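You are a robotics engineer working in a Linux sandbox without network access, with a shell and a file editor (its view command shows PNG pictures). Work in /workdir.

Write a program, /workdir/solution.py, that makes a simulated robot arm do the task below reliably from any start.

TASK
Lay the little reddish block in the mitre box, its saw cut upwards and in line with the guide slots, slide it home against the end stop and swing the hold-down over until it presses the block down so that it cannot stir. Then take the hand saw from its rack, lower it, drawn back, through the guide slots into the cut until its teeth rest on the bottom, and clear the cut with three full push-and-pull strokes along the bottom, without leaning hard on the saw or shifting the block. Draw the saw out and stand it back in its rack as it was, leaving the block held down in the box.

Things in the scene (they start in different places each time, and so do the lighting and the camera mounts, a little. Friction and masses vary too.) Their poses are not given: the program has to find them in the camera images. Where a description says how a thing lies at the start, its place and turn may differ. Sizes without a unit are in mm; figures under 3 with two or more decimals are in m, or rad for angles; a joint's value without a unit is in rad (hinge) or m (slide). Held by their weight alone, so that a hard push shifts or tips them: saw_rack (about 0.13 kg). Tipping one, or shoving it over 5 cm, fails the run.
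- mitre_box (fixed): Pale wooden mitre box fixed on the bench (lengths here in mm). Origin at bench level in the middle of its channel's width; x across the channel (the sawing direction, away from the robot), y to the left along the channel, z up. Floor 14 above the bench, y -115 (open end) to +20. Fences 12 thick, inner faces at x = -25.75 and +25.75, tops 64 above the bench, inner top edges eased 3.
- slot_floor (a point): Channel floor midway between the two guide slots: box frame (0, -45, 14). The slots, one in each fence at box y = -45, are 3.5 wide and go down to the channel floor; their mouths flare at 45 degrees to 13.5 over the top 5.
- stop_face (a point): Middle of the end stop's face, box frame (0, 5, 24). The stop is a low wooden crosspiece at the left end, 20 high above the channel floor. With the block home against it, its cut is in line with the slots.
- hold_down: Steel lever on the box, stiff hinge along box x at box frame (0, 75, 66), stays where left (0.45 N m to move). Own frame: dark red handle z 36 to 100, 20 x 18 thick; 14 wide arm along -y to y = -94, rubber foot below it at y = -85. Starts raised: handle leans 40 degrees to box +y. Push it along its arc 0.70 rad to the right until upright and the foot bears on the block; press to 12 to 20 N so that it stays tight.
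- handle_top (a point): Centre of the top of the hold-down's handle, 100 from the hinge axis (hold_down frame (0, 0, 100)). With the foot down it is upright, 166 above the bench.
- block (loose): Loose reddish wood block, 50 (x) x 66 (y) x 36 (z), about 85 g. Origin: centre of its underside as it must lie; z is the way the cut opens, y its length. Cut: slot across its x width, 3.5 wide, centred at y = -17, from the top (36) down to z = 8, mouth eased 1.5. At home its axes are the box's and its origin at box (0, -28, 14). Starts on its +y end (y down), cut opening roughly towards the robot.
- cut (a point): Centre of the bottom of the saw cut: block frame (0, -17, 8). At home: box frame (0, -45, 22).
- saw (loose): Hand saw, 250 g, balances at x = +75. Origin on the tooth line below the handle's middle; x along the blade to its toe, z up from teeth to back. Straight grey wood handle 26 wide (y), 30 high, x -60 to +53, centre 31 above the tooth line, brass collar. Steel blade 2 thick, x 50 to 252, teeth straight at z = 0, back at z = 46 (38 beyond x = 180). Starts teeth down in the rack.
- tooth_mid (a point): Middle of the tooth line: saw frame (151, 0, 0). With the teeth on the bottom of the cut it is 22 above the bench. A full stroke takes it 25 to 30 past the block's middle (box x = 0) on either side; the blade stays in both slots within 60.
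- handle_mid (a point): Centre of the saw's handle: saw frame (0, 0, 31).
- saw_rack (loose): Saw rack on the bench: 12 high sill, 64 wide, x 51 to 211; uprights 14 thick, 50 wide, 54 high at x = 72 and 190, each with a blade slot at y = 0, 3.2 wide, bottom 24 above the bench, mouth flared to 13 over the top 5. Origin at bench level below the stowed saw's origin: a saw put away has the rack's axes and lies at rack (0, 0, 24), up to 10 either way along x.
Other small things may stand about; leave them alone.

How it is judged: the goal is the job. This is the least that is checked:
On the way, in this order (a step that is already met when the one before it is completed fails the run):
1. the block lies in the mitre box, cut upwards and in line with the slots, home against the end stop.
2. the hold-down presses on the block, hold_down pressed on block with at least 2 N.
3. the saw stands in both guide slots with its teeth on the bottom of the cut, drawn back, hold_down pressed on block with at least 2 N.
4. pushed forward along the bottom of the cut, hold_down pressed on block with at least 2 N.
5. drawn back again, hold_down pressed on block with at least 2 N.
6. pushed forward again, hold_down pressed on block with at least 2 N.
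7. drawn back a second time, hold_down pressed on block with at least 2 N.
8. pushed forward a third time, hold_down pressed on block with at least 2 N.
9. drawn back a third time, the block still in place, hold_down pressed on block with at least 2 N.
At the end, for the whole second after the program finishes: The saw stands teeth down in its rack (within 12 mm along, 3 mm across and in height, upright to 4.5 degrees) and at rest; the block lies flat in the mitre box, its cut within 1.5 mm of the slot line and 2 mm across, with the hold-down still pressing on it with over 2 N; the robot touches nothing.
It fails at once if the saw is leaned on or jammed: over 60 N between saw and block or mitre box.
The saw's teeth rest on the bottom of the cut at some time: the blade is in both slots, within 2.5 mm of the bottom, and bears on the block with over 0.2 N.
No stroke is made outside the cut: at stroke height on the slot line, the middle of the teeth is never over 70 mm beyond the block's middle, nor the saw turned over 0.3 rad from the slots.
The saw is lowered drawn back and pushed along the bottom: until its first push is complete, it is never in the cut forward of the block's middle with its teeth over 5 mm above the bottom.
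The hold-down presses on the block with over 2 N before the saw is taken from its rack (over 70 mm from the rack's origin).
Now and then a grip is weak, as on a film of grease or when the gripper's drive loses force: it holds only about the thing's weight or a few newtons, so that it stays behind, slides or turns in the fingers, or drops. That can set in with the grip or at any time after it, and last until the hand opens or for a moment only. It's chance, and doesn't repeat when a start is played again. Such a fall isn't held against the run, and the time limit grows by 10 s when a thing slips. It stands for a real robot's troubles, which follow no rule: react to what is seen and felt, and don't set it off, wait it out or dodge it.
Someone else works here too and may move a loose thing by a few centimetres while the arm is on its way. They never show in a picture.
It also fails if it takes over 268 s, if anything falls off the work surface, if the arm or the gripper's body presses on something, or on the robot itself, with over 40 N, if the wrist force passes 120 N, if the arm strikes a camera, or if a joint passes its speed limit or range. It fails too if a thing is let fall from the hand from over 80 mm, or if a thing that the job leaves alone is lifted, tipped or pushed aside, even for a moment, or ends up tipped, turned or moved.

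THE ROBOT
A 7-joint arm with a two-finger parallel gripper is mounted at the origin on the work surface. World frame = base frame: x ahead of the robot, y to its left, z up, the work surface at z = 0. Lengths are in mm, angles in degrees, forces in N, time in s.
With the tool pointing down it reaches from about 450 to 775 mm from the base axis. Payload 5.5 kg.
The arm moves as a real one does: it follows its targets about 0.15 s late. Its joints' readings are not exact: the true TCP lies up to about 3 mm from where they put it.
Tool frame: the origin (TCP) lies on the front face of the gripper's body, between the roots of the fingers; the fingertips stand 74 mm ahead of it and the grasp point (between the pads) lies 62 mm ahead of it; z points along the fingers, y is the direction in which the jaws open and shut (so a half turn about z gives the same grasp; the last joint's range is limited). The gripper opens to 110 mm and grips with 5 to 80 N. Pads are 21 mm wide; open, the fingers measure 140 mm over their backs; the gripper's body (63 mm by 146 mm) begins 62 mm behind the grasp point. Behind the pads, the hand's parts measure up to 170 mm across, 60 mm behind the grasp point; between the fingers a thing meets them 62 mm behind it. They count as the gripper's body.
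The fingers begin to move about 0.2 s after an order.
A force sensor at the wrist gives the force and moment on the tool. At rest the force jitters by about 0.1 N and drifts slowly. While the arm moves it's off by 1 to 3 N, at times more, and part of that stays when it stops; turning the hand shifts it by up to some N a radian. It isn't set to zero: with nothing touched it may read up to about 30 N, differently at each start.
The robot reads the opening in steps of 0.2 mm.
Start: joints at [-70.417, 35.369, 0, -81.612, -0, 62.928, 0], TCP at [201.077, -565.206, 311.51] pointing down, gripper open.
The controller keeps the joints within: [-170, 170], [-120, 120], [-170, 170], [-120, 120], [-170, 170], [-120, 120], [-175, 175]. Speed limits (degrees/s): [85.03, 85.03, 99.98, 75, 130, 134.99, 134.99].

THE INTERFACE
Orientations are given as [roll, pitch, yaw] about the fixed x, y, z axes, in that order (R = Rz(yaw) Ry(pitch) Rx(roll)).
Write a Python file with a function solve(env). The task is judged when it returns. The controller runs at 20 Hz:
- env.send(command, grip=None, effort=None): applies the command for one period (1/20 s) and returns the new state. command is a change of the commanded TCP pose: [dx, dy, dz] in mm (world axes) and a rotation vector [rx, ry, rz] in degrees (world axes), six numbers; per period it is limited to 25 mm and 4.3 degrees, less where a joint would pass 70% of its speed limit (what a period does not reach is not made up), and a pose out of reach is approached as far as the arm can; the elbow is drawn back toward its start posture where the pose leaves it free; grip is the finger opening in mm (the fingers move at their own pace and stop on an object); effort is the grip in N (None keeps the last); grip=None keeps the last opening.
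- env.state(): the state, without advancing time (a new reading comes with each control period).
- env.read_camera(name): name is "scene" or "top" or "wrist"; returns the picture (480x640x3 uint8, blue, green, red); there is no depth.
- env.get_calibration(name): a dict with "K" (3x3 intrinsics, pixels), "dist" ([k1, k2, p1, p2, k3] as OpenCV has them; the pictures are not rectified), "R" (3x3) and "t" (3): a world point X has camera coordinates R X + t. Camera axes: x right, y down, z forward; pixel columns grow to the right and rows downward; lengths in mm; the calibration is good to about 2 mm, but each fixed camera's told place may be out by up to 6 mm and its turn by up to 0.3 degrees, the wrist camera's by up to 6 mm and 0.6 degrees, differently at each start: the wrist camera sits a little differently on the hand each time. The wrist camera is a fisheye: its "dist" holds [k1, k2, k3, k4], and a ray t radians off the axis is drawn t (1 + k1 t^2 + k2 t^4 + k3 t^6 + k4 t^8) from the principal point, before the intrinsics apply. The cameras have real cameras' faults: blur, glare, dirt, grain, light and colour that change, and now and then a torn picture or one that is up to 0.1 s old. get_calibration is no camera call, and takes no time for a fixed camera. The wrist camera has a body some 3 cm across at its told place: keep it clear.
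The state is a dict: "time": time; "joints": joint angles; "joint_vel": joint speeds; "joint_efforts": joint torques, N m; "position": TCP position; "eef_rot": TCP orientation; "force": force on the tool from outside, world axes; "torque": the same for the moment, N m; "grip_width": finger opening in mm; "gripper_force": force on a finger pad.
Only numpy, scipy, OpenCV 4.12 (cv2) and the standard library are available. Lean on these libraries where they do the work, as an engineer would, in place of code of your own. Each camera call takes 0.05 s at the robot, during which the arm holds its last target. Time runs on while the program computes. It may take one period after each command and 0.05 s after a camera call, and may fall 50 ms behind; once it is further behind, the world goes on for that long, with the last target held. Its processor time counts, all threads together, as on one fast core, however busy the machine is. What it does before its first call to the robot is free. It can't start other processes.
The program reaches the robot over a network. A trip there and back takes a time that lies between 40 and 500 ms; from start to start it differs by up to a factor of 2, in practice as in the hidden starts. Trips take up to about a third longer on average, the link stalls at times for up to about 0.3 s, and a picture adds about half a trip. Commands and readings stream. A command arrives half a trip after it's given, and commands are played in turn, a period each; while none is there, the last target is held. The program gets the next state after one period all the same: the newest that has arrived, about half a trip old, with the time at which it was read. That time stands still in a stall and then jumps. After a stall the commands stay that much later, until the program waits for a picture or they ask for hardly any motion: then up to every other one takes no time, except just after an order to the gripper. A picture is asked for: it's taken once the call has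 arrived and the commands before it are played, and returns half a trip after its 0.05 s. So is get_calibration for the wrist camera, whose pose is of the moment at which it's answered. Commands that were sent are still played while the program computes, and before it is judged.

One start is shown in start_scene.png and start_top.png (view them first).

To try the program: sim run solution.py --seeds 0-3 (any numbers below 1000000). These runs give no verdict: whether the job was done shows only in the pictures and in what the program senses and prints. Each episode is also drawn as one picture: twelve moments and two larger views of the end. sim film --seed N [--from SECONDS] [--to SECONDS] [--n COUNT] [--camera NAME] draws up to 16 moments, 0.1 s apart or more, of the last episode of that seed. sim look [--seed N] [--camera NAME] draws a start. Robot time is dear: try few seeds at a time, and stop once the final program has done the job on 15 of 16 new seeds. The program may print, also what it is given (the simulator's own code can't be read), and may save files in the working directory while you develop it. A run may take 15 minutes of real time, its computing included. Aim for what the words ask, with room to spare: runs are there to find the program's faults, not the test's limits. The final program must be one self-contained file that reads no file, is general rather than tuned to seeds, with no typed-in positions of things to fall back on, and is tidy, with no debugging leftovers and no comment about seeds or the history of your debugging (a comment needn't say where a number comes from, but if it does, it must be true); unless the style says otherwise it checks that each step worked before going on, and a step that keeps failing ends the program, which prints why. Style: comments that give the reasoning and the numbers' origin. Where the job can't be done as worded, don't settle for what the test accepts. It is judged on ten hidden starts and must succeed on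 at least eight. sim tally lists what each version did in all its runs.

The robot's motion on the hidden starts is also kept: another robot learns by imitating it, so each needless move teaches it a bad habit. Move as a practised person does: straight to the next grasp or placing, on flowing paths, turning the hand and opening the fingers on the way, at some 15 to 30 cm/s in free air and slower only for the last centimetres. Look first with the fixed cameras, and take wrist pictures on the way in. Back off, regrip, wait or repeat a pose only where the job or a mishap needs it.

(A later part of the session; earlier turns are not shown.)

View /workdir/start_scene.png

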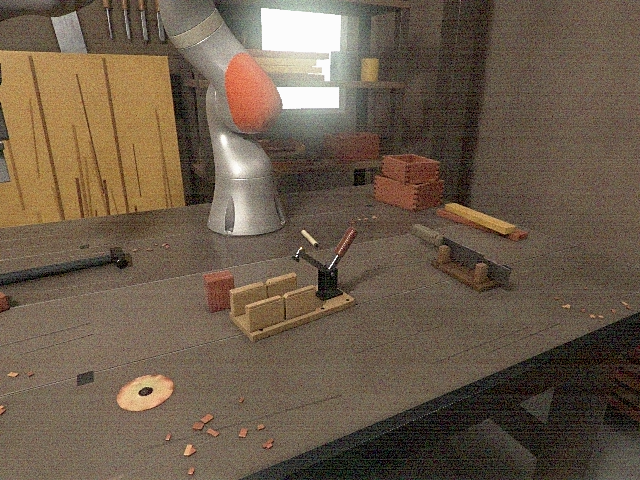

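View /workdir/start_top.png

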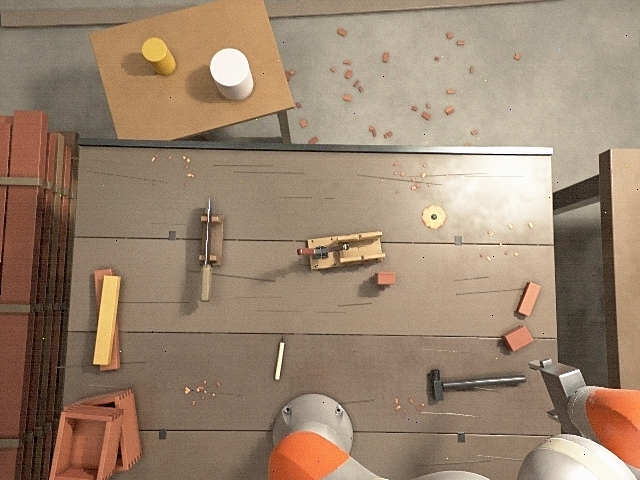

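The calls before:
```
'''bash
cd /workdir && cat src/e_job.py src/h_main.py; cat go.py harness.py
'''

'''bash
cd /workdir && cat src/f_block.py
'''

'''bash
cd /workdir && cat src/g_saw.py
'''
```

```text

# ---------------------------------------------------------------- the job

FAST = 280.0  # mm/s in free air
HOME = shift(0, -28, 14)  # the block in the box's frame
BLOCK_SIZE = np.array([50.0, 66, 36])
BLOCK_MIDDLE = 18 * Z
STANDING = turn(90 * Z) @ turn(-90 * X)  # the block on its +y end, the cut towards the robot
STROKE = 27.5  # the middle of the 25 to 30 asked for
SAW_LOAD = 3.5  # N on the teeth: clear of the sensor's errors, and at 9 the saw turns in the grip
HINGED = (0.1, 0.1, 0.1, 2, 0.1, 0.1)  # doubt about the hold-down in the box's frame
SLOTTED = (4, 0.4, 0.2, 1, 0.1, 0.3)  # doubt about the saw in the rack's frame
WITHIN_REACH = [(x, y) for x in (425, 675) for y in range(-500, 501, 250)]  # 250 mm tiles of bench

# Spheres (x, y, z from the grasp point; radius) for the gripper's body, the camera and the wrist.
HAND_SPHERES = [(x, y, z, 0) for x in (-32, 0, 32) for y in range(-80, 81, 16) for z in (-60, -130)]
HAND_SPHERES += [(-70, 22, -126, 24), (0, 0, -190, 55), (0, 0, -270, 80)]


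def raised(pose, height):
    return shift(z=height) @ pose


def between(A, B, share):
    return from_coordinates((1 - share) * coordinates(A) + share * coordinates(B))


def angle_between(A, B):
    return norm(coordinates(A)[3:] - coordinates(B)[3:])


def fingertips(hand):
    return apply(hand, [(-10.5, 0, 12), (10.5, 0, 12)])


def lever_at(angle):
    """The hold-down in the box's frame, its handle leaning by angle to +y."""
    return shift(0, 75, 66) @ turn(-angle * X)


def beyond(value, play):
    """The part of a reading that exceeds the play either way."""
    return value - np.clip(value, -play, play)


def require(condition, complaint):
    if not condition:
        raise Mishap(complaint)


class Workshop:
    """The arm, the cameras and what they have shown: what both halves of the job share."""

    def __init__(self, env):
        self.env, self.world, self.lenses = env, World(), {}
        self.arm = Arm(env, self.world)
        self.world.set_hand(self.arm.state["joints"], self.arm.opening)
        for camera in ("scene", "top", "wrist"):
            calibration = env.get_calibration(camera)
            self.lenses[camera] = Lens(calibration)
            view = shift(*calibration["t"])
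            view[:3, :3] = calibration["R"]
            # The doubts are half of the largest errors that the calibrations may have.
            if camera == "wrist":
                self.world.put(camera, inv(view @ self.world.pose("hand")), [3] * 3 + [0.3] * 3, "hand")
            else:
                self.world.put(camera, inv(view), [3] * 3 + [0.15] * 3)
        self.mount_found, self.first_pictures = False, []

    def picture(self, camera):
        return Picture(camera, self.lenses[camera], self.env.read_camera(camera))

    def overview(self):
        """Both fixed cameras: glare can blind either, and either can have a thing hidden."""
        return [self.picture("scene"), self.picture("top")]

    def look(self):
        """A wrist picture, taken at rest because its age is not known."""
        self.arm.settle()
        picture = self.picture("wrist")
        self.arm.states.append(self.env.state())
        self.world.set_hand(self.arm.state["joints"], self.arm.opening)
        if not self.mount_found:
            self.world.find_wrist_mount(picture)
            self.mount_found = True
        return picture

    def search_bench(self, pictures, shape, rest, yaws, tiles=WITHIN_REACH):
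        """The best (score, pose) of a shape that lies as in rest, anywhere on the tiles."""
        match, middle = self.world.best_match, shape.mids.mean(axis=0)
        rough = [match(pictures, shape, [pose], grid(126, 7), coarse=True)
                 for tile in tiles for pose in swivelled(shift(*tile) @ rest, middle, yaws)]
        rough.sort(key=lambda found: -found[0])
        finer = np.linspace(-0.6, 0.6, 5) * yaws.step
        return best(match(pictures, shape, swivelled(pose, middle, finer), grid(12, 2)) for _, pose in rough[:8])

    def survey(self):
        world, pictures = self.world, self.overview()
        self.first_pictures = pictures
        for name, shape, rest, yaws in (("box", BOX, np.eye(4), range(-15, 16, 5)),
                                        ("rack", FULL_RACK, np.eye(4), range(-16, 17, 4)),
                                        ("block", BLOCK, resting(STANDING, (0, 0)), range(-75, 76, 15))):
            score, pose = self.search_bench(pictures, shape, rest, yaws)
            dbg(name, score, pose[:2, 3], yaw_of(pose[:3, 0]))
            require(score > 0.17, f"the fixed cameras do not show the {name}")
            world.lay(name, pose)
        world.put("lever", lever_at(40), HINGED, "box")
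        world.put("saw", STOWED, SLOTTED, "rack")
        things = ("box", "lever", "block", "rack", "saw")
        world.fit(pictures, things, things, reach=3)

    def refind(self, picture, name, shape, screens=("hand",)):
        """Find a loose thing again, which someone may have moved. Returns whether the wrist
        picture gave a good view of it; if not, another is needed from above its new place."""
        world, was, middle = self.world, self.world.pose(name), shape.mids.mean(axis=0)
        for screen in screens:
            world.blank(picture, screen)

        def near(pictures, pose, radius):
            return world.best_match(pictures, shape, swivelled(pose, middle, range(-3, 4)),
                                    grid(radius, 0.75), screens=screens)

        def wide(pictures, step):
            rough = [world.best_match(pictures, shape, [pose], grid(66, step), coarse=True, screens=screens)
                     for pose in swivelled(was, middle, range(-24, 25, 4))]
            rough.sort(key=lambda found: -found[0])
            return best(near(pictures, pose, 3 * step) for _, pose in rough[:3])

        unmoved, elsewhere = near([picture], was, 15), wide([picture], 1.5)
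        score, pose = unmoved
        if score < max(0.4, 0.85 * elsewhere[0]):  # in doubt, let the fixed cameras have a say
            fixed = self.overview()
            _, afar = wide(fixed, 3)
            _, score, pose = best((s + 2 * near(fixed, p, 5)[0], s, p)
                                  for s, p in (unmoved, elsewhere, near([picture], afar, 6)))
        dbg("refind", name, unmoved[0], elsewhere[0], score, difference(pose, was)[[0, 1, 5]])
        world.lay(name, pose)
        shifted = norm(apply(pose, middle) - apply(was, middle))
        if name == "block":  # a finger that came down on it would meet it hard: be sure
            dbg("red", world.redness(picture, pose))
            return score + world.redness(picture, pose) > 1.35 and shifted < 35
        return score > 0.25 if shifted < 15 else score > 0.6 and shifted < 35

    def find_in_hand(self, name, picture, angles):
        """Find a held thing that may have slid, and turned by any of the angles, between the pads.
        The wrist camera sees it end on, so the scene camera's side view is added."""
        world, pictures = self.world, [picture, self.picture("scene")]
        hand = world.pose("hand") @ inv(TO_TCP)

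        def search(pose, turns, offsets, coarse=False):
            poses = swivelled(pose, apply(inv(pose), hand[:3, 3]), turns, hand[:3, 1])
            return world.best_match(pictures, world.shapes[name], poses, offsets[:, [0, 2, 1]] @ hand[:3, :3].T,
                                    screens=["hand"], coarse=coarse)

        def rated(score, pose):
            return score + (np.mean([world.redness(p, pose) for p in pictures]) if name == "block" else 0), pose

        rough = [rated(*search(shift(*hand[:3, :3] @ (x, 0, z)) @ world.pose(name), [angle], grid(14, 1.4), True))
                 for angle in angles for x in (-14, 14) for z in (-14, 14)]
        rough.sort(key=lambda found: -found[0])
        _, pose = best(rated(*search(pose, np.linspace(-0.6, 0.6, 5) * angles.step, grid(3, 0.5)))
                       for _, pose in rough[:6])
        dbg("in hand", name, _, inv(world.pose(name)) @ pose)
        self.holding(name, inv(pose) @ hand)

    def holding(self, name, grasp):
        """Note a thing as gripped. The pads fix it across the jaws, but not in their own plane."""
        across = np.abs(grasp[:3, 1])
        self.world.put(name, inv(grasp @ TO_TCP), np.r_[1.5 - 1.35 * across, 0.2 + 0.8 * across], "hand")

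    def grasp_on(self, name):
        """The hand pose in the frame of the thing it holds."""
        return inv(TO_TCP @ self.world.local[name])

    def has_room(self, hand, opening=None):
        """Whether the arm reaches the pose with 8 mm to spare from bench and box (4 at the
        fingertips, which are left out if no opening is given)."""
        if not within_reach(hand):
            return False
        tips = [(x, y * (opening / 2 + d), 12, -4)
                for x in (-10, 10) for y in (-1, 1) for d in (-10, 3, 15)] if opening else []
        spheres = np.array(HAND_SPHERES + tips, float)
        points = apply(hand, spheres[:, :3])
        gaps = [self.world.shapes[n].distance(apply(inv(self.world.pose(n)), points)) for n in ("box", "lever")]
        return (np.min([points[:, 2], *gaps], axis=0) - spheres[:, 3]).min() > 8


# ---------------------------------------------------------------- the whole job


def persist(what, attempt, recover=None, tries=4):
    """Attempt a step; after a mishap, take stock and try again."""
    for done in range(tries):
        try:
            if done and recover:
                recover()
            attempt()
            return
        except Mishap as mishap:
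            print(f"{what}: {mishap}")
    raise GivingUp(f"{what} failed {tries} times")


def solve(env):
    shop = Workshop(env)
    try:
        persist("finding the things", shop.survey)
        for what, part in (("clamping the block", Clamping(shop)), ("sawing", Sawing(shop))):
            persist(what, part.attempt, part.recover)
    except GivingUp as reason:
        print(f"Stopped: {reason}.")
        return
    print("Done: the block is held down, the cut has had three strokes and the saw is in its rack.")
import sys,subprocess,re,os,pickle,glob
src=''.join(open(f).read() for f in sorted(glob.glob('src/*.py')))
open('run.py','w').write(src+open('harness.py').read()+''.join(open(f).read() for f in sys.argv[2:]))
t=subprocess.run(['sim','run','run.py','--seeds',sys.argv[1]],capture_output=True,text=True);t=t.stdout+t.stderr
for part in re.split(r'(?m)^(?=seed \d+:)',t):
    print(part.rstrip());m=re.match(r'seed (\d+):.*?(data/t_\d+.pkl)',part,re.S)
    if m:
        os.rename(m[2],f'data/r{m[1]}.pkl')
        for i,x in pickle.load(open(f'data/r{m[1]}.pkl','rb'))['marks']:print('    ',x) if not os.environ.get('Q') or re.search('PRINT|INJECT|Trace|in hand|fallen|lies|'+os.environ['Q'],x) else 0
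        st=[x[2] for x in pickle.load(open(f'data/r{m[1]}.pkl','rb'))['steps']]
        print('     dips',[(round(b['time'],1),round(a['gripper_force']),round(b['gripper_force']),round(c['gripper_force'])) for a,b,c in zip(st,st[1:],st[4:]) if a['gripper_force']>30 and b['gripper_force']<.85*a['gripper_force'] and c['grip_width']-a['grip_width']<.5])

# ======== development harness
import pickle as _pk, traceback as _tb
_L={'steps':[],'pics':[],'marks':[],'fits':[]};_J={}
np.set_printoptions(precision=2,suppress=True,linewidth=200)
def dbg(*a):
    f=lambda x: difference(x,np.eye(4)) if getattr(x,'shape',0)==(4,4) else round(float(x),2) if isinstance(x,(float,np.floating)) else x
    t=' '.join(str(f(x)) for x in a);_L['marks'].append((len(_L['steps']),'%.1f '%_J['env'].state()['time']+t))
def print(*a): dbg('PRINT',*a)
class _Env:
    def __init__(s,e): s.e=e
    def state(s): return s.e.state()
    def get_calibration(s,n):
        c=_L[n+'_cal']=s.e.get_calibration(n);return c
    def read_camera(s,n):
        im=s.e.read_camera(n);_L['pics'].append((n,im,s.e.state()));return im
    def send(s,c,grip=None,effort=None):
        if 'fault' in globals(): grip,effort=fault(_J.get('job'),grip,effort)
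        st=s.e.send(c,grip=grip,effort=effort);j=_J.get('job');_L['steps'].append((np.array(c),grip,st,j.arm.pose,j.world.local.get('box'),j.world.joint_error));return st
_init,_fit,_pic,_solve=Workshop.__init__,World.fit,Workshop.picture,solve
def _i(s,e): _init(s,e);_J['job']=s
def _p(s,c): p=_pic(s,c);p.i=len(_L['pics'])-1;return p
def _f(s,pictures,names,screens=(),*a,**k):
    r=_fit(s,pictures,names,screens,*a,**k);_L['fits'].append(([p.i for p in pictures],list(names),list(screens),dict(s.local),dict(s.parent)));return r
Workshop.__init__,World.fit,Workshop.picture=_i,_f,_p
def solve(env):
    import builtins
    _J['env']=env
    try: _solve(_Env(env))
    except BaseException: _L['marks'].append((len(_L['steps']),_tb.format_exc()));raise
    finally:
        fn='data/t_%d.pkl'%int(abs(_L['top_cal']['t'][1])*1000);_pk.dump(_L,open(fn,'wb'));builtins.print(fn)
```

```text

# ---------------------------------------------------------------- first half: the block

BLOCK_TURNS = [turn(r) for r in Rotation.create_group("O").as_rotvec(degrees=True)]  # onto any face


def resting(pose, place, level=0.0):
    """The block turned as in pose, lying at the level with its middle over place."""
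    centre = np.r_[place[:2], level + np.abs(pose[2, :3]) @ BLOCK_SIZE / 2]
    return shift(*centre - apply(pose, BLOCK_MIDDLE)) @ pose


def laying_grasp(slope):
    """The hand in the block's frame, pointing along it and down by slope.

    The channel has no room for fingers beside the block, and one end of the block stands on the
    bench. So the pads take its sides at the very rear: it can then be lowered with its middle
    well inside the channel's open end while the fingers stay outside, and be pushed from there.
    """
    return shift(0, -25, 21) @ turn((90 - slope) * X) @ turn(-90 * Z) @ DOWN


def top_grasps(block, leans, depth):
    """Grasps (in its frame) on a resting block, depth below its top, by either pair of sides."""
    level_axis = block[:3, np.argmin(np.abs(block[2, :3]))]
    point = apply(block, BLOCK_MIDDLE) + (np.abs(block[2, :3]) @ BLOCK_SIZE / 2 - depth) * Z
    return [inv(block) @ shift(*point) @ turn((yaw_of(level_axis) + quarter) * Z) @ turn(lean * Y) @ DOWN
            for quarter in (0, 90, 180, 270) for lean in leans]


def width_in(grasp):
    return np.abs(grasp[:3, 1]) @ BLOCK_SIZE


def turns_needed(block):
    """Quarter turns on the bench before a laying grasp is possible."""
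    up = block[2, :3]
    return 0 if up[2] > 0.7 or up[1] < -0.7 else 1


class Clamping:
    """Lays the block in the box, slides it home and presses the hold-down on it."""

    def __init__(self, shop):
        self.shop, self.arm, self.world = shop, shop.arm, shop.world
        self.free_place = apply(self.world.pose("block"), BLOCK_MIDDLE)  # known to have room for it
        self.taken_at = None  # the hand's pose at the last grip
        for picture in shop.first_pictures:
            self.world.blank(picture, "block")

    def attempt(self):
        if not self.in_channel():
            self.take_block()
            self.lay_block()
        else:
            self.get_behind_block()
        self.slide_home()
        self.swing_hold_down()

    def in_box(self):
        return inv(self.world.pose("box")) @ self.world.pose("block")

    def in_channel(self):
        off = difference(self.in_box(), HOME)
        return abs(off[0]) < 3 and -86 < off[1] < 3 and abs(off[2]) < 3 and norm(off[3:]) < 5

    def laying_pose(self, grasp):
        """The block as far up the channel as leaves the fingers 3 mm short of the fences."""
        return self.world.pose("box") @ shift(0, -118 - fingertips(grasp)[:, 1].max(), 14)

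    def layings(self):
        """(grasp, goal) pairs that lay the block in. Below 35 degrees the wrist camera, which is
        then underneath, nears the bench; a far box takes a steep hand to keep the wrist in reach."""
        pairs = [(g, self.laying_pose(g)) for g in map(laying_grasp, range(35, 81, 5))]
        pairs = [(g, goal) for g, goal in pairs if self.shop.has_room(goal @ g)]
        # Beyond 60 degrees the wrist is low over the bench when it takes the standing block.
        return [(g, goal) for g, goal in pairs if g[1, 2] > 0.49] or pairs[:1]

    def plan(self):
        """The next (grasp, goal, whether the goal is in the box) with the least turning."""
        room, block, layings = self.shop.has_room, self.world.pose("block"), self.layings()
        middle = apply(block, BLOCK_MIDDLE)
        if BOX.distance(apply(self.in_box(), BLOCK_MIDDLE)) > 45:
            self.free_place = middle
        # Standing in the channel, it shows only 16 mm above the fences.
        depth = 8 if middle[2] < 40 else -1

        def cheapest(start, hand, pairs):
            """The cost is the hand's turning, with more for a steep lean or a stretched arm."""
            rated = [(0.5 * angle_between(hand, start @ g) + angle_between(start @ g, goal @ g)
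                      + norm(coordinates(start @ g)[3:5]) / 2 + max(0, norm(wrist_of(goal @ g)) - 790), g, goal)
                     for g, goal in pairs if within_reach(start @ g)]
            for cost, g, goal in sorted(rated, key=lambda item: item[0]):
                if room(start @ g, width_in(g) + 24) and room(goal @ g):
                    return cost, g, goal
            return None

        def onward(start):
            if not turns_needed(start):
                return layings
            rolled = [(g, start @ turn(angle * g[:3, 1])) for g in top_grasps(start, (-45, 45), 8)
                      for angle in (-90, 90)]
            return [(g, resting(turn(yaw * Z) @ pose, self.free_place)) for g, pose in rolled
                    if not turns_needed(pose) and (pose @ g)[2, 2] < 0 for yaw in range(0, 360, 45)]

        direct = depth > 0 and cheapest(block, self.arm.pose, onward(block))
        if direct:
            return direct[1], direct[2], not turns_needed(block)
        # Near the robot the elbow cannot fold enough for a hand that leans outwards. The block
        # is then first turned where it stands, so that the hand can lean across the arm.
        grasps = [g for g in top_grasps(block, (-15, 0, 15), depth) if turns_needed(block) or g[0, 1] > 0.7]
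        if not any(within_reach(block @ g) for g in grasps):
            grasps = top_grasps(block, (-30, 0, 30), depth)
        plans = []
        for yaw in range(-165, 181, 15):
            turned = resting(turn(yaw * Z) @ block, self.free_place)
            if any(within_reach(turned @ g) for g, _ in onward(turned)):
                first = cheapest(block, self.arm.pose, [(g, turned) for g in grasps])
                second = first and cheapest(turned, turned @ first[1], onward(turned))
                if second:
                    plans.append((-1.3 * first[0] - second[0], first[1], turned, False))
        require(plans, "the block lies where the hand cannot take it")
        return best(plans)[1:]

    def approach(self):
        """Stop 65 short of the grasp for a picture, and go on to stand round the block."""
        shop, arm, world = self.shop, self.arm, self.world

        def short_of(hand):
            """From a little behind, where the arm can, the gripper's body hides less of it."""
            behind = shift(*(Z - hand[:3, 2]) * 65 / norm(Z - hand[:3, 2])) @ hand
            return behind if shop.has_room(behind) else raised(hand, 60)

        plan = self.plan()
        for _ in range(3):
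            arm.move((short_of(world.pose("block") @ plan[0]), FAST), grip=width_in(plan[0]) + 24, blend=0.6)
            picture = shop.look()
            well_seen = shop.refind(picture, "block", BLOCK)
            if well_seen:
                world.fit([picture], ["block"], ["hand", "box"])
            arm.resync()
            plan = self.plan()
            if well_seen and arm.opening > width_in(plan[0]) + 15:
                hand = world.pose("block") @ plan[0]
                if norm(difference(short_of(hand), arm.pose)) > 15:
                    arm.way_out = [(short_of(hand), FAST)]
                arm.move((between(hand, short_of(hand), 0.5), 160), (hand, 80), blend=0.35)
                return plan
        raise Mishap("the wrist camera does not show the block")

    def check_held(self):
        require(self.arm.opening > 30, "the block has slipped from the fingers")

    def just_lifted(self):
        return norm(difference(self.arm.pose, self.taken_at)) < 50

    def check_grip(self):
        """A grip that is weak from the start is renewed. Later the box is the nearer place to go."""
        self.check_held()
        require(max(s["gripper_force"] for s in self.arm.states[-2:]) > 20 or not self.just_lifted(),
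                "the grip on the block is weak")

    def take_block(self):
        """Get the block into a laying grasp."""
        arm, world = self.arm, self.world
        grasp, goal, last = self.approach()
        for _ in range(4):
            dbg("grasp", coordinates(arm.pose), last)
            require(abs(arm.close(45) - width_in(grasp)) < 2.5, "the fingers did not close squarely on the block")
            self.shop.holding("block", grasp)
            self.taken_at = arm.pose
            if last:
                return
            hand = goal @ grasp
            upright_turn = norm(difference(goal, arm.pose @ inv(grasp))[3:5]) < 5
            lift = 6 if upright_turn and norm(hand[:3, 3] - arm.pose[:3, 3]) < 5 else 75
            arm.move((raised(arm.pose, lift), 150), (raised(hand, lift), FAST), (raised(hand, 6), 120),
                     (raised(hand, 0.4), 30), blend=0.3, watch=self.check_held)
            arm.open(width_in(grasp) + 16)
            world.lay("block", goal)
            grasp, goal, last = self.plan()
            if (world.pose("block") @ grasp)[:3, 1] @ hand[:3, 1] > 0.99 and upright_turn:
                arm.move((world.pose("block") @ grasp, 80), blend=0.35)  # same sides: only lean over
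            else:
                arm.way_out = [(raised(hand, 80), 200)]
                grasp, goal, last = self.approach()
        raise Mishap("the block could not be turned to suit")

    def lay_block(self):
        shop, arm, world = self.shop, self.arm, self.world
        grasp = shop.grasp_on("block")
        lifted, over = raised(arm.pose, 25), raised(self.laying_pose(grasp) @ grasp, 75)
        midway = between(lifted, over, 0.5)
        # The block hangs up to 62 below the grasp point as it turns, and the fences are 64 high.
        arm.move((lifted, 150), (raised(midway, 142 - midway[2, 3]), FAST), (over, FAST), watch=self.check_grip)

        picture = shop.look()
        self.check_held()
        score, _ = world.best_match([picture], BLOCK, [world.pose("block")], grid(2, 0.5, 3), screens=["hand"])
        dbg("held", score)
        if score < 0.55:
            shop.find_in_hand("block", picture, range(-120, 121, 6))
        screens = ["hand", "block", "lever"]
        score, box = world.best_match([picture], BOX, swivelled(world.pose("box"), -80 * Y, (-1, 0, 1)),
                                      grid(12, 0.7), screens=screens)
        dbg("box", score, difference(box, world.pose("box"))[[0, 1, 5]])
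        require(score > 0.15, "the wrist camera does not show the box")
        world.fit([picture], ["box", "block", "hand"], screens, starts={"box": box})
        arm.resync()
        dbg("inhand", difference(shop.grasp_on("block"), grasp))
        grasp, box = shop.grasp_on("block"), world.pose("box")
        laid = self.laying_pose(grasp)
        hand = laid @ grasp
        require((inv(box) @ laid)[1, 3] > -112 and shop.has_room(hand), "the block has shifted in the fingers")

        # Slowly past the eased edges, giving way to either fence.
        arm.tare()
        give = 0.0
        for pose in arm.route([(raised(hand, h), speed) for h, speed in ((55, 120), (44, 30), (5, 80), (0.3, 25))], 0.3):
            give += 0.008 * beyond(arm.wrench()[:3] @ box[:3, 0], 2.5)
            arm.step(shift(*give * box[:3, 0]) @ pose)
            arm.guard()
            self.check_held()
        arm.step(arm.pose, 62)
        picture = shop.look()  # while the fingers open: the push that follows is blind
        score, _ = world.best_match([picture], BLOCK, [laid], grid(2, 0.5, 3), screens=["hand", "box"])
        dbg("laid", give, score, world.redness(picture, laid))
        world.lay("block", laid)
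        require(score + world.redness(picture, laid) > 0.7 and arm.opening > 53,
                "the block does not lie flat in the channel")
        arm.move((self.pusher(self.in_box()[1, 3] - 39), 120), blend=0.3)
        arm.step(arm.pose, 6)
        arm.hold(3)

    def pusher(self, y, hand=None):
        """The hand, turned as it is, with its fingertips at the box's y and 6 above the floor."""
        box = self.world.pose("box")
        local = inv(box) @ (self.arm.pose if hand is None else hand)
        tips = fingertips(local)
        return box @ shift(-local[0, 3], y - tips[:, 1].max(), 20 - tips[:, 2].min()) @ local

    def get_behind_block(self):
        """For a block that came to lie in the channel, the right way round, by a mishap."""
        grasp, goal = self.layings()[-1]
        behind = self.pusher(self.in_box()[1, 3] - 43, goal @ grasp)
        self.arm.move((raised(behind, 130), FAST), (raised(behind, 55), FAST), (behind, 60), grip=6)
        self.arm.settle()

    def slide_home(self):
        arm, hand, along = self.arm, self.arm.pose, self.world.pose("box")[:3, 1]
        arm.tare()
        # At home the block's rear is at y = -61.
        touch = min(self.in_box()[1, 3] - 31, -64)
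        arm.move((self.pusher(touch), 40), (self.pusher(-63), 100), blend=0.35, watch=arm.guard)
        travel = arm.press(lambda d: self.pusher(d - 63, hand), along, force=16, enough=4, limit=6)
        dbg("home", travel, fingertips(inv(self.world.pose("box")) @ arm.measured())[:, 1].max())
        # Straight back first: rising at once, the fingers would lift the block's rear.
        arm.way_out = [(self.pusher(-72), 50), (raised(self.pusher(-80), 60), FAST)]
        require(travel is not None, "the end stop was not felt through the block")
        self.world.put("block", HOME, (0.5, 1, 0.1, 0.1, 0.1, 0.5), "box")

    def swing_hold_down(self):
        shop, arm, world = self.shop, self.arm, self.world

        def pusher(angle, gap=0.0):
            """The hand, open by 60, with its left pad behind the top 16 mm of the handle."""
            corner = apply(lever_at(angle), (0, 9, 100))
            return world.pose("box") @ shift(0, corner[1] - 30 + gap, corner[2] - 4) @ DOWN

        above = raised(pusher(40, 10), 42)
        apex = between(arm.pose, above, 0.6)
        apex[:3, 3] = apply(world.pose("box"), (0, -25, 190))  # over the raised foot, 145 high
        arm.move((apex, FAST), (above, FAST), grip=60)
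        picture, screens = shop.look(), ["hand", "lever", "box", "block"]
        world.fit([picture], ["box", "lever", "block", "hand"], screens, reach=6)
        arm.resync()
        dbg("lever", world.local["lever"][2, 1], difference(self.in_box(), HOME), world.cut_evidence(picture, world.pose("block")))
        require(abs(difference(self.in_box(), HOME)[1]) < 2, "the block is not seen to be home")

        arm.tare()
        arm.move((pusher(40, 8), 160), (pusher(40), 50), *[(pusher(a), 80) for a in range(35, -1, -5)], blend=0.35)
        # One mm at the handle's top is 0.57 degrees. The push ends at 15 to 18 N, of the 12 to 20 asked for.
        travel = arm.press(lambda d: pusher(-0.57 * d), -world.pose("box")[:3, 1], force=19.5, enough=15, limit=9)
        dbg("pressed", travel, arm.wrench()[:3] @ world.pose("box")[:3, :3])
        arm.way_out = [(pusher(0, 8), 50), (raised(pusher(0, 12), 38), 200)]
        world.put("lever", lever_at(0), HINGED, "box")
        if travel is None:
            raise GivingUp("the hold-down went past upright without meeting the block")

    def recover(self):
        """Put the block down if it is still held, then find out where and how it lies."""
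        shop, arm, world = self.shop, self.arm, self.world
        held = world.parent["block"] == "hand" and abs(arm.opening - width_in(shop.grasp_on("block"))) < 2.5
        if held and self.just_lifted():
            arm.move((raised(self.taken_at, 8), 150), (raised(self.taken_at, 0.5), 40), blend=0.3)
            self.let_go(self.taken_at @ inv(shop.grasp_on("block")))
            return
        if not arm.way_out:
            back = -6 * np.r_[arm.pose[:2, 2], 0]  # off whatever the fingers were advancing on
            arm.way_out = [(shift(*back) @ raised(arm.measured(), 3), 150)]
        if not held and arm.state["gripper_force"] > 3 and arm.opening > 30:
            arm.open(min(arm.opening + 12, 110))
        arm.move((raised(arm.pose, max(0, 160 - arm.pose[2, 3])), 150))
        picture = shop.look()
        arm.resync()
        if held and arm.opening > 30:
            shop.find_in_hand("block", picture, range(-120, 121, 6))
            self.put_down()
        else:
            self.find_fallen_block()

    def put_down(self):
        arm, world = self.arm, self.world
        block, grasp = world.pose("block"), self.shop.grasp_on("block")
        goals = [resting(turn(yaw * Z) @ face, self.free_place) for face in BLOCK_TURNS for yaw in (0, 30, 60)]
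        # A weak grip cannot turn it against its weight, so the face that hangs lowest goes down.
        rated = [(500 * goal[2, :3] @ block[2, :3] - angle_between(arm.pose, goal @ grasp), goal)
                 for goal in goals if self.shop.has_room(goal @ grasp, width_in(grasp))]
        if not rated:
            raise GivingUp("the block hangs in the fingers so that it cannot be put down")
        goal = best(rated)[1]
        hand = goal @ grasp
        arm.move((raised(hand, 100), 200), (raised(hand, 15), 150), (raised(hand, 1.5), 25))
        self.let_go(goal)

    def let_go(self, block):
        self.arm.open(self.arm.opening + 24)
        self.arm.way_out = [(raised(self.arm.pose, 50), 200)]
        self.world.lay("block", block)

    def find_fallen_block(self):
        shop, arm, world = self.shop, self.arm, self.world
        box, pictures = world.pose("box"), shop.overview()
        # Edges that were there at the start, a look-alike brick's for one, are not the block's.
        for picture, first in zip(pictures, shop.first_pictures):
            old = (norm(first.edges) > 0.4) & (np.sum(picture.edges * first.edges, axis=2) > 0)
            picture.edges[old] = picture.spread_edges[old] = 0
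            world.blank(picture, "hand")
        faces, screens = (np.eye(4), turn(90 * X), turn(90 * Y)), ["hand", "box", "lever"]
        mouth = apply(box, (0, -100, 0))
        tiles = [self.free_place[:2], mouth[:2], (self.free_place + mouth)[:2] / 2]  # along its way
        score, pose = best(shop.search_bench(pictures, UNCUT_BLOCK, resting(face, (0, 0)), range(0, 180, 15), tiles)
                           for face in faces)
        dbg("fallen", score, apply(pose, BLOCK_MIDDLE), [round(world.redness(p, pose), 2) for p in pictures])
        # The fences hide a block in the channel from the fixed cameras.
        on_bench = max(world.redness(p, pose) for p in pictures) > 0.5 and BOX.distance(apply(inv(box) @ pose, BLOCK_MIDDLE)) > 14
        if on_bench:
            middle = apply(pose, BLOCK_MIDDLE)
            poses = [resting(turn(yaw * Z) @ face, middle) for face in faces for yaw in range(0, 180, 6)]
        else:
            middle = mouth
            poses = [box @ resting(turn(yaw * Z) @ face, (0, y), 14) for face in faces for yaw in (-10, 0, 10, 80, 90, 100)
                     for y in (-100, -70, -40) if np.abs((turn(yaw * Z) @ face)[0, :3]) @ BLOCK_SIZE < 51.5]

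        # The cut shows on three faces only, so look from the left and from the right.
        spot = turn(yaw_of(middle) * Z) @ shift(np.clip(norm(middle[:2]) - 20, 440, 740), 0, 190)
        evidence, nearer = np.zeros(4), 1 if arm.pose[1, 3] > middle[1] else -1
        for side in (nearer, -nearer):
            arm.move((spot @ shift(y=side * (110 if on_bench else 50)) @ turn(-12 * side * X) @ DOWN, FAST), grip=100)
            picture = shop.look()
            arm.resync()
            world.blank(picture, "hand")
            if side == nearer:
                rough = [world.best_match([picture], UNCUT_BLOCK, [p], grid(18, 1.5), screens=screens, coarse=True) for p in poses]
                _, pose = best((s + world.redness(picture, p), p) for s, p in rough)
            score, pose = world.best_match([picture], UNCUT_BLOCK, swivelled(pose, BLOCK_MIDDLE, range(-5, 6)),
                                           grid(4, 0.7), screens=screens)
            dbg("view", score, world.redness(picture, pose))
            require(score > 0.45, "the block is not seen to lie flat on the bench or in the channel")
            # The half turns that leave its outline as it is.
            alike = [pose @ shift(*BLOCK_MIDDLE) @ turn(180 * axis) @ shift(*-BLOCK_MIDDLE) for axis in (0 * X, X, Y, Z)]
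            evidence += [world.cut_evidence(picture, p) for p in alike]
        evidence += [sum(0.5 * world.cut_evidence(picture, p) for picture in pictures) for p in alike]
        world.lay("block", alike[evidence.argmax()])
        dbg("lies", evidence, world.pose("block")[2, :3], self.in_box())
```

```text

# ---------------------------------------------------------------- second half: the saw

SENSOR = -177 * Z  # from the grasp point; found from the ratio of moment to force in a push


def along(pose, radius):
    """Offsets along a pose's x axis."""
    return np.outer(np.arange(-radius, radius + 0.1, 0.5), pose[:3, 0])


def at_rest(saw, edge):
    """A level saw in slots whose bottom begins at its x = edge, once it is let go: if it balances
    behind there, it tips back until the end of its handle lies on the bench."""
    angle = np.degrees((saw[2, 3] + 16) / (edge + 57)) if edge > 75 else 0.0
    return swivelled(saw, edge * X, [-angle], saw[:3, 1])[0]


class Sawing:
    """Takes the saw, clears the cut and stands the saw back in its rack."""

    def __init__(self, shop):
        self.shop, self.arm, self.world = shop, shop.arm, shop.world
        self.place = "rack"  # where the blade is: in the "rack", the "cut" or the "air"
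        self.strokes_left = 3
        self.stowed = None  # how it stood in the rack's frame
        self.hanging = 0.0  # the moment about the jaws' axis that is read when it hangs free

    def attempt(self):
        if self.strokes_left or self.place != "rack" or not self.stands_in_rack():
            if self.world.parent["saw"] != "hand":
                self.take()
            if self.strokes_left:
                self.saw()
            self.stow()
            require(self.stands_in_rack(), "the saw does not stand in its rack as it did")

    def in_cut(self, x=-STROKE, z=22.0):
        """The saw on the slot line, the middle of its teeth at the box's x and z."""
        return self.world.pose("box") @ shift(x - 151, -45, z)

    def left_in_cut(self, x):
        return at_rest(self.in_cut(x), 126 - x)

    def in_rack(self):
        return self.world.pose("rack") @ (STOWED if self.stowed is None else self.stowed)

    def hand_for(self, saw):
        return saw @ self.shop.grasp_on("saw")

    def serves(self, grasp):
        return all(within_reach(saw @ grasp) for saw in (self.in_cut(), self.in_rack()))

    def choose_grasp(self):
        """On the handle just behind the collar, nearest to where the saw balances. The hand leans
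        over the blade only as far as it takes to reach a box or rack that is near the robot."""
        for lean in range(0, 41, 2):
            grasp = shift(20, 0, 31) @ turn(lean * Y) @ DOWN
            if self.serves(grasp) and within_reach(self.world.pose("saw") @ grasp):
                return grasp
        raise GivingUp("the saw's handle is out of reach")

    def over_lever(self, goal, height, margin):
        """Legs that take the hand at this height past the hold-down's handle, if it is in the way."""
        start = self.arm.way_out[-1][0] if self.arm.way_out else self.arm.pose
        a, b = apply(inv(self.world.pose("box")), [start[:3, 3], goal[:3, 3]])[:, 1]
        shares = sorted((y - a) / (b - a) for y in (75 - margin, 75 + margin) if min(a, b) < y < max(a, b))
        return [(raised(p, max(height - p[2, 3], 0)), FAST) for p in (between(start, goal, s) for s in shares)]

    def look_at_saw(self):
        """Go to 70 above the grasp and find the saw where it stands. Returns how well it matches."""
        shop, arm, world = self.shop, self.arm, self.world
        for _ in range(3):
            over = raised(world.pose("saw") @ self.choose_grasp(), 70)
            arm.move(*self.over_lever(over, 200, 60), (over, FAST), grip=60)
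            picture = shop.look()
            if self.place == "cut":
                world.blank(picture, "hand")
                score, saw = world.best_match([picture], SAW, map(self.left_in_cut, range(-70, 50)), screens=["hand"])
                world.put("saw", saw, (2, 0.4, 0.5, 1, 0.3, 0.3))
                world.fit([picture], ["saw"], ["hand", "box", "block"], reach=4)
            elif shop.refind(picture, "rack", FULL_RACK):
                rack = world.pose("rack")
                _, rack = world.best_match([picture], RACK, [rack], along(rack, 8), screens=["hand"])
                tipped = [at_rest(rack @ shift(x) @ STOWED, 65 - x) for x in range(-100, -10, 2)]
                score, saw = best([
                    world.best_match([picture], SAW, [rack @ shift(12) @ STOWED], along(rack, 24), screens=["hand"]),
                    world.best_match([picture], SAW, tipped, screens=["hand"])])
                world.put("saw", inv(rack) @ saw, SLOTTED, "rack")
                world.fit([picture], ["rack", "saw"], ["hand", "rack", "saw"], reach=4, starts={"rack": rack})
            else:
                continue
            dbg("saw seen", self.place, score, world.local["saw"])
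            arm.resync()
            return score
        raise Mishap("the wrist camera does not show the rack with the saw")

    def stands_in_rack(self):
        seen = self.look_at_saw() > 0.25
        off = difference(self.world.local["saw"], self.stowed)
        return seen and norm(off[:3]) < 3.5 and norm(off[3:]) < 4

    def take(self):
        arm, world = self.arm, self.world
        require(self.look_at_saw() > 0.33, f"the saw is not seen to stand in the {self.place}")
        if self.stowed is None:
            self.stowed = shift(np.clip(world.local["saw"][0, 3], -6, 6)) @ STOWED
        saw, grasp = world.pose("saw"), self.choose_grasp()
        hand = saw @ turn(-np.degrees(saw[2, 1]) * X) @ grasp  # it leans a little in its slots
        if norm(difference(raised(hand, 70), arm.pose)) > 15:
            arm.way_out = [(raised(hand, 62), FAST)]
        arm.tare()
        arm.move((raised(hand, 35), 160), (hand, 80), blend=0.35, watch=arm.guard)
        require(abs(arm.close(80) - 26) < 2, "the fingers did not close on the saw's handle")
        dbg("gripped", coordinates(arm.pose), arm.wrench())
        # Its slots held it level, which is surer than what a picture from above can tell.
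        world.put("saw", inv(grasp @ TO_TCP), (1, 0.15, 0.2, 0.2, 0.05, 0.15), "hand")
        arm_of_weight = (apply(saw, (75, 0, 26)) - apply(hand, SENSOR)) @ np.cross(hand[:3, 1], Z)
        self.hanging = 2.45e-3 * arm_of_weight + self.leaning_moment()  # its 250 g

    def check_held(self):
        require(abs(self.arm.opening - 26) < 2, "the saw has slipped from the pads")

    def leaning_moment(self):
        """What the weight of hand and saw takes off the moment as the hand leans (measured)."""
        return 2.05 * self.arm.measured()[2, 0]

    def jaw_moment(self, periods):
        """The moment about the jaws' axis, toe down, as it would be read with the hand upright."""
        return self.arm.wrench(periods)[3:] @ self.arm.measured()[:3, 1] + self.leaning_moment()

    def carry(self, goal):
        """Draw the saw straight up out of any slots and take it to goal, feeling for a slip.

        When the grip weakens the saw swings down at once and its 0.13 N m are lost, if only for
        0.1 s. That must stop the move: with its toe down it would strike the hold-down.
        """
        arm, start, moments = self.arm, self.arm.pose, []

        def watch():
            self.check_held()
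            require(arm.state["gripper_force"] > 55, "the grip on the saw is weak")
            risen = arm.measured()[2, 3] - start[2, 3]
            if risen > 5 or self.place == "air":
                # Speeding the hand up along the blade adds 0.14 N m per m/s2 (measured).
                moments.append(self.jaw_moment(1) + 0.14e-3 * arm.acceleration() @ arm.pose[:3, 0])
                usual = min(np.median([self.hanging - 0.01] * 3 + moments[-12:]), self.hanging + 0.03)
                require(moments[-1] > usual - 0.085 and max(moments[-2:]) > usual - 0.06,
                        "the saw turns in the fingers")
                require(abs(arm.wrench()[5]) < 1.2, "the blade has caught on something")
            if risen > 20:
                self.place = "air"

        if self.place != "air":  # slowly at first, to hear of a weak grip while still in the slots
            arm.way_out = [(raised(start, 22), 50), (raised(start, 75 if self.place == "cut" else 65), 200)]
        hand = self.hand_for(goal)
        arm.move(*self.over_lever(hand, 235, 40), (hand, FAST), watch=watch)  # teeth 38 over the handle
        dbg("carried", self.hanging, *np.percentile(moments or [0], (0, 50, 100)))

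    def check_in_hand(self, picture):
        """Take note if the saw has shifted between the pads."""
        shop, world = self.shop, self.world
        self.check_held()
        score, _ = world.best_match([picture], SAW, [world.pose("saw")], grid(1, 0.5, 3), screens=["hand"])
        nearby = swivelled(world.pose("saw"), (20, 0, 31), (-4, 0, 4, 8), world.pose("hand")[:3, 1])
        rival, _ = world.best_match([picture], SAW, nearby, along(world.pose("saw"), 12), screens=["hand"])
        dbg("held saw", score, rival)
        if score < max(0.45, rival - 0.05):
            shop.find_in_hand("saw", picture, range(-15, 91, 3))

    def droop(self):
        return -np.degrees(np.arcsin((self.arm.pose @ inv(self.shop.grasp_on("saw")))[2, 0]))

    def hover(self, goal):
        """Carry the saw to goal, just above some slots, and return a wrist picture from there."""
        self.carry(goal)
        picture = self.shop.look()
        self.check_in_hand(picture)
        require(abs(self.droop()) < 3, "the saw has turned in the fingers")
        self.arm.tare()
        self.hanging = self.leaning_moment()
        return picture

    def saw(self):
        """Lower the saw, drawn back, on to the bottom of the cut and make the strokes."""
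        arm, world = self.arm, self.world
        # The more the hand leans, the less far ahead its camera sees: stop further forward then.
        lean = norm(coordinates(self.hand_for(self.in_cut()))[3:5])
        picture = self.hover(self.in_cut(min(2 * lean - STROKE, -4), 90))
        world.fit([picture], ["box", "saw", "hand"], ["hand", "saw", "lever", "block"], reach=4)
        arm.resync()
        dbg("over cut", difference(self.hand_for(self.in_cut(z=90)), arm.pose))
        axes, grasp = world.pose("box")[:3, :3], self.shop.grasp_on("saw")
        sensor, give = apply(grasp, SENSOR) / 1000, 0.0

        def follow(hand, x=-STROKE):
            """One period, giving way to the slots' sides. Returns the upward force on the blade (the
            mean of what the force and the moment about the tooth line say) and the sideways one."""
            nonlocal give
            force, moment = arm.wrench().reshape(2, 3) @ axes
            side = moment[0] / (sensor[2] - 0.025)  # the moment is the steadier reading
            give += 0.009 * beyond(side, 0.4)
            arm.step(shift(*give * axes[:, 1]) @ hand)
            self.check_held()
            require(norm(force) < 25, "the saw jams")
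            lever = (141 - x) / 1000 - sensor[0]  # pressed down, it bears behind the block's middle
            return (force[2] - (moment[1] + sensor[2] * force[0]) / lever) / 2, side

        def lower(hand):
            """Returns the load on the teeth: the upward force less what a slot's side may rub."""
            upward, side = follow(hand)
            return upward - 0.7 * abs(beyond(side, 0.4))

        def teeth():
            return (arm.measured() @ inv(grasp))[2, 3]

        self.place, z, above = "cut", 23.2, arm.pose
        for hand in arm.route([(self.in_cut(z=h) @ grasp, speed) for h, speed in ((69, 110), (45, 35), (z, 50))], 0.3):
            if lower(hand) > 6.5 and arm.wrench(5)[2] > 5 and teeth() > 28:
                self.back_out(above)
        while lower(self.in_cut(z=z) @ grasp) < 1.3 or teeth() > 24:
            z -= 0.07  # 1.4 mm/s: what is sent before the touch is known adds some 2 N
            require(z > 18, "the teeth do not meet the bottom of the cut")
        dbg("bottom", z, (arm.measured() @ inv(grasp))[2, 3], give)

        # A stroke takes 2 s; the arm's lag takes 3% off its length, which the command adds.
        # The hand rises a little towards the forward end, where the saw bears nearer to it and so
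        # gives less, and while it pushes, when friction wedges the teeth down. The height and
        # these two waves on it are trimmed by the load, which is read some 0.45 s late.
        def waves(phase):
            return np.array([1, -np.cos(phase), np.sin(phase)])

        height, idle = np.array([z + 0.2, 0.2, 0.3]), 0
        while self.strokes_left:
            loads = []
            for phase in np.linspace(0, 2 * np.pi, 41)[1:]:
                now, late = waves(phase), waves(phase - 0.45 * np.pi)
                loads.append(follow(self.in_cut(1.03 * STROKE * now[1], height @ now) @ grasp, STROKE * late[1])[0])
                height += (0.006, 0.004, 0.004) * late * (loads[-1] - SAW_LOAD)
                require(height[0] > z - 2, "the saw gives way in the fingers")
            dbg("stroke", np.array(loads[::4]).round(1), height, give)
            # A saw that only rests by its weight, in a weak grip, shows about 1 N: that is no stroke.
            if np.mean(loads) > 1.8:
                self.strokes_left -= 1
            else:
                idle += 1
                require(idle < 2, "the teeth do not bear on the bottom of the cut")

    def back_out(self, hand):
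        self.arm.move((hand, 150), blend=0.2)
        self.place = "air"
        raise Mishap("the blade is held up on its way into the slots")

    def stow(self):
        arm, world = self.arm, self.world
        for _ in range(3):
            picture = self.hover(raised(self.in_rack(), 60))
            if self.shop.refind(picture, "rack", RACK, ["hand", "saw"]):
                break
        else:
            raise Mishap("the wrist camera does not show the rack")
        world.fit([picture], ["rack", "saw", "hand"], ["hand", "saw"], reach=4)
        arm.resync()
        hand = self.hand_for(self.in_rack())
        dbg("over rack", difference(raised(hand, 60), arm.pose))

        def watch():
            self.check_held()
            if arm.wrench()[2] > 5 and arm.measured()[2, 3] > hand[2, 3] + 8:
                self.back_out(raised(hand, 60))

        if norm(difference(raised(hand, 60), arm.pose)) > 5:
            arm.way_out = [(raised(hand, 55), 150)]
        self.place = "rack"
        arm.move(*[(raised(hand, h), speed) for h, speed in ((35, 110), (22, 35), (4, 60), (0.3, 25))],
                 blend=0.3, watch=watch)
        self.let_go()

    def let_go(self):
        self.arm.open(60)
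        self.arm.way_out = [(raised(self.arm.pose, 45), 200)]
        self.world.lay("saw", self.in_rack() if self.place == "rack" else self.left_in_cut(-STROKE))

    def recover(self):
        """Go on if the grip holds again and the saw's new place in it will do. Else set it down
        in the nearer slots, if it is still held, so that it can be taken afresh."""
        shop, arm = self.shop, self.arm
        if self.world.parent["saw"] == "hand" and arm.opening > 20:
            if self.place == "air":
                if abs(arm.wrench()[5]) > 0.8:
                    arm.move((raised(arm.measured(), 15), FAST), blend=0.2)
                picture = shop.look()
                arm.resync()
            if abs(arm.opening - 26) < 2:
                if self.place == "air":
                    self.check_in_hand(picture)
                    dbg("in air", self.droop(), self.jaw_moment(3), self.hanging)
                    grasp = shop.grasp_on("saw")
                    if (self.jaw_moment(3) > self.hanging - 0.06 and abs(self.droop()) < 4
                            and abs(grasp[2, 3] - 31) < 5 and self.serves(grasp)):
                        return
                self.set_down()
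                return
        if self.place == "air":  # it fell; it can be taken again only if the nearer slots caught it
            self.place = "rack" if self.past_lever() else "cut"
        self.let_go()

    def seat(self, droop, angle):
        """The hand's pose when a saw that now droops by droop has been turned to angle by bearing
        on the far slot's bottom (at its x = 200). Beyond 26 degrees its toe is on the bench
        instead, and is dragged back a little, since pushed forward it would jam."""
        grasp = self.shop.grasp_on("saw") @ turn(droop * Y)  # as it will be held once it is level
        level = self.world.pose("rack") @ shift(8) @ STOWED if self.place == "rack" else self.in_cut()
        more = max(angle - 26, 0)
        saw, = swivelled(level @ shift(more / 2), 200 * X, [np.clip(angle, 0, 26)], level[:3, 1])
        saw, = swivelled(saw, 252 * X, [more], level[:3, 1])
        return shift(*difference(saw @ grasp, level @ grasp)[:3]) @ level @ grasp

    def bring_over_slots(self):
        """Take a drooping saw to the nearer slots, or to the rack if it hangs steeply."""
        shop, arm = self.shop, self.arm
        if self.droop() > 12:  # its toe may be propped on something: let it hang clear of all
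            arm.move((raised(arm.pose, max(310 - arm.pose[2, 3], 0)), 150), watch=self.check_held)
            self.check_in_hand(shop.look())
        droop = self.droop()
        self.place = "rack" if droop > 20 or self.past_lever() else "cut"
        above = raised(self.seat(droop, droop), 85)
        crossing = 225 + 232 * np.sin(np.radians(droop))  # the toe is 232 ahead of the grip
        height = above[2, 3] if self.past_lever() == (self.place == "rack") else crossing
        arm.way_out = [(raised(arm.pose, max(height - arm.pose[2, 3], 0)), 150)]
        arm.move(*self.over_lever(above, crossing, 40), (above, 200), blend=0.7, watch=self.check_held)
        picture = shop.look()
        self.check_in_hand(picture)
        if self.place == "rack" and shop.refind(picture, "rack", RACK, ["hand", "saw"]):
            self.world.fit([picture], ["rack"], ["hand", "saw"], reach=4)
        arm.resync()

    def set_down(self):
        """Lower the saw into slots, which turn it level between the pads, and let go."""
        arm, droop = self.arm, 0.0
        if self.place == "air":
            self.bring_over_slots()
            droop = self.droop()
            arm.way_out = [(raised(self.seat(droop, droop), 55), 120), (self.seat(droop, droop), 45)]
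        arm.move(*[(self.seat(droop, angle), 60) for angle in np.linspace(droop, 0, 10)[1:]], watch=self.check_held)
        if self.place == "cut":  # lay the handle on the bench, rather than let it fall there
            arm.move((raised(arm.pose, -22), 40), watch=self.check_held)
        self.let_go()

    def past_lever(self):
        """Whether the hand is on the rack's side of the hold-down's handle."""
        return apply(inv(self.world.pose("box")), self.arm.pose[:3, 3])[1] > 75
```

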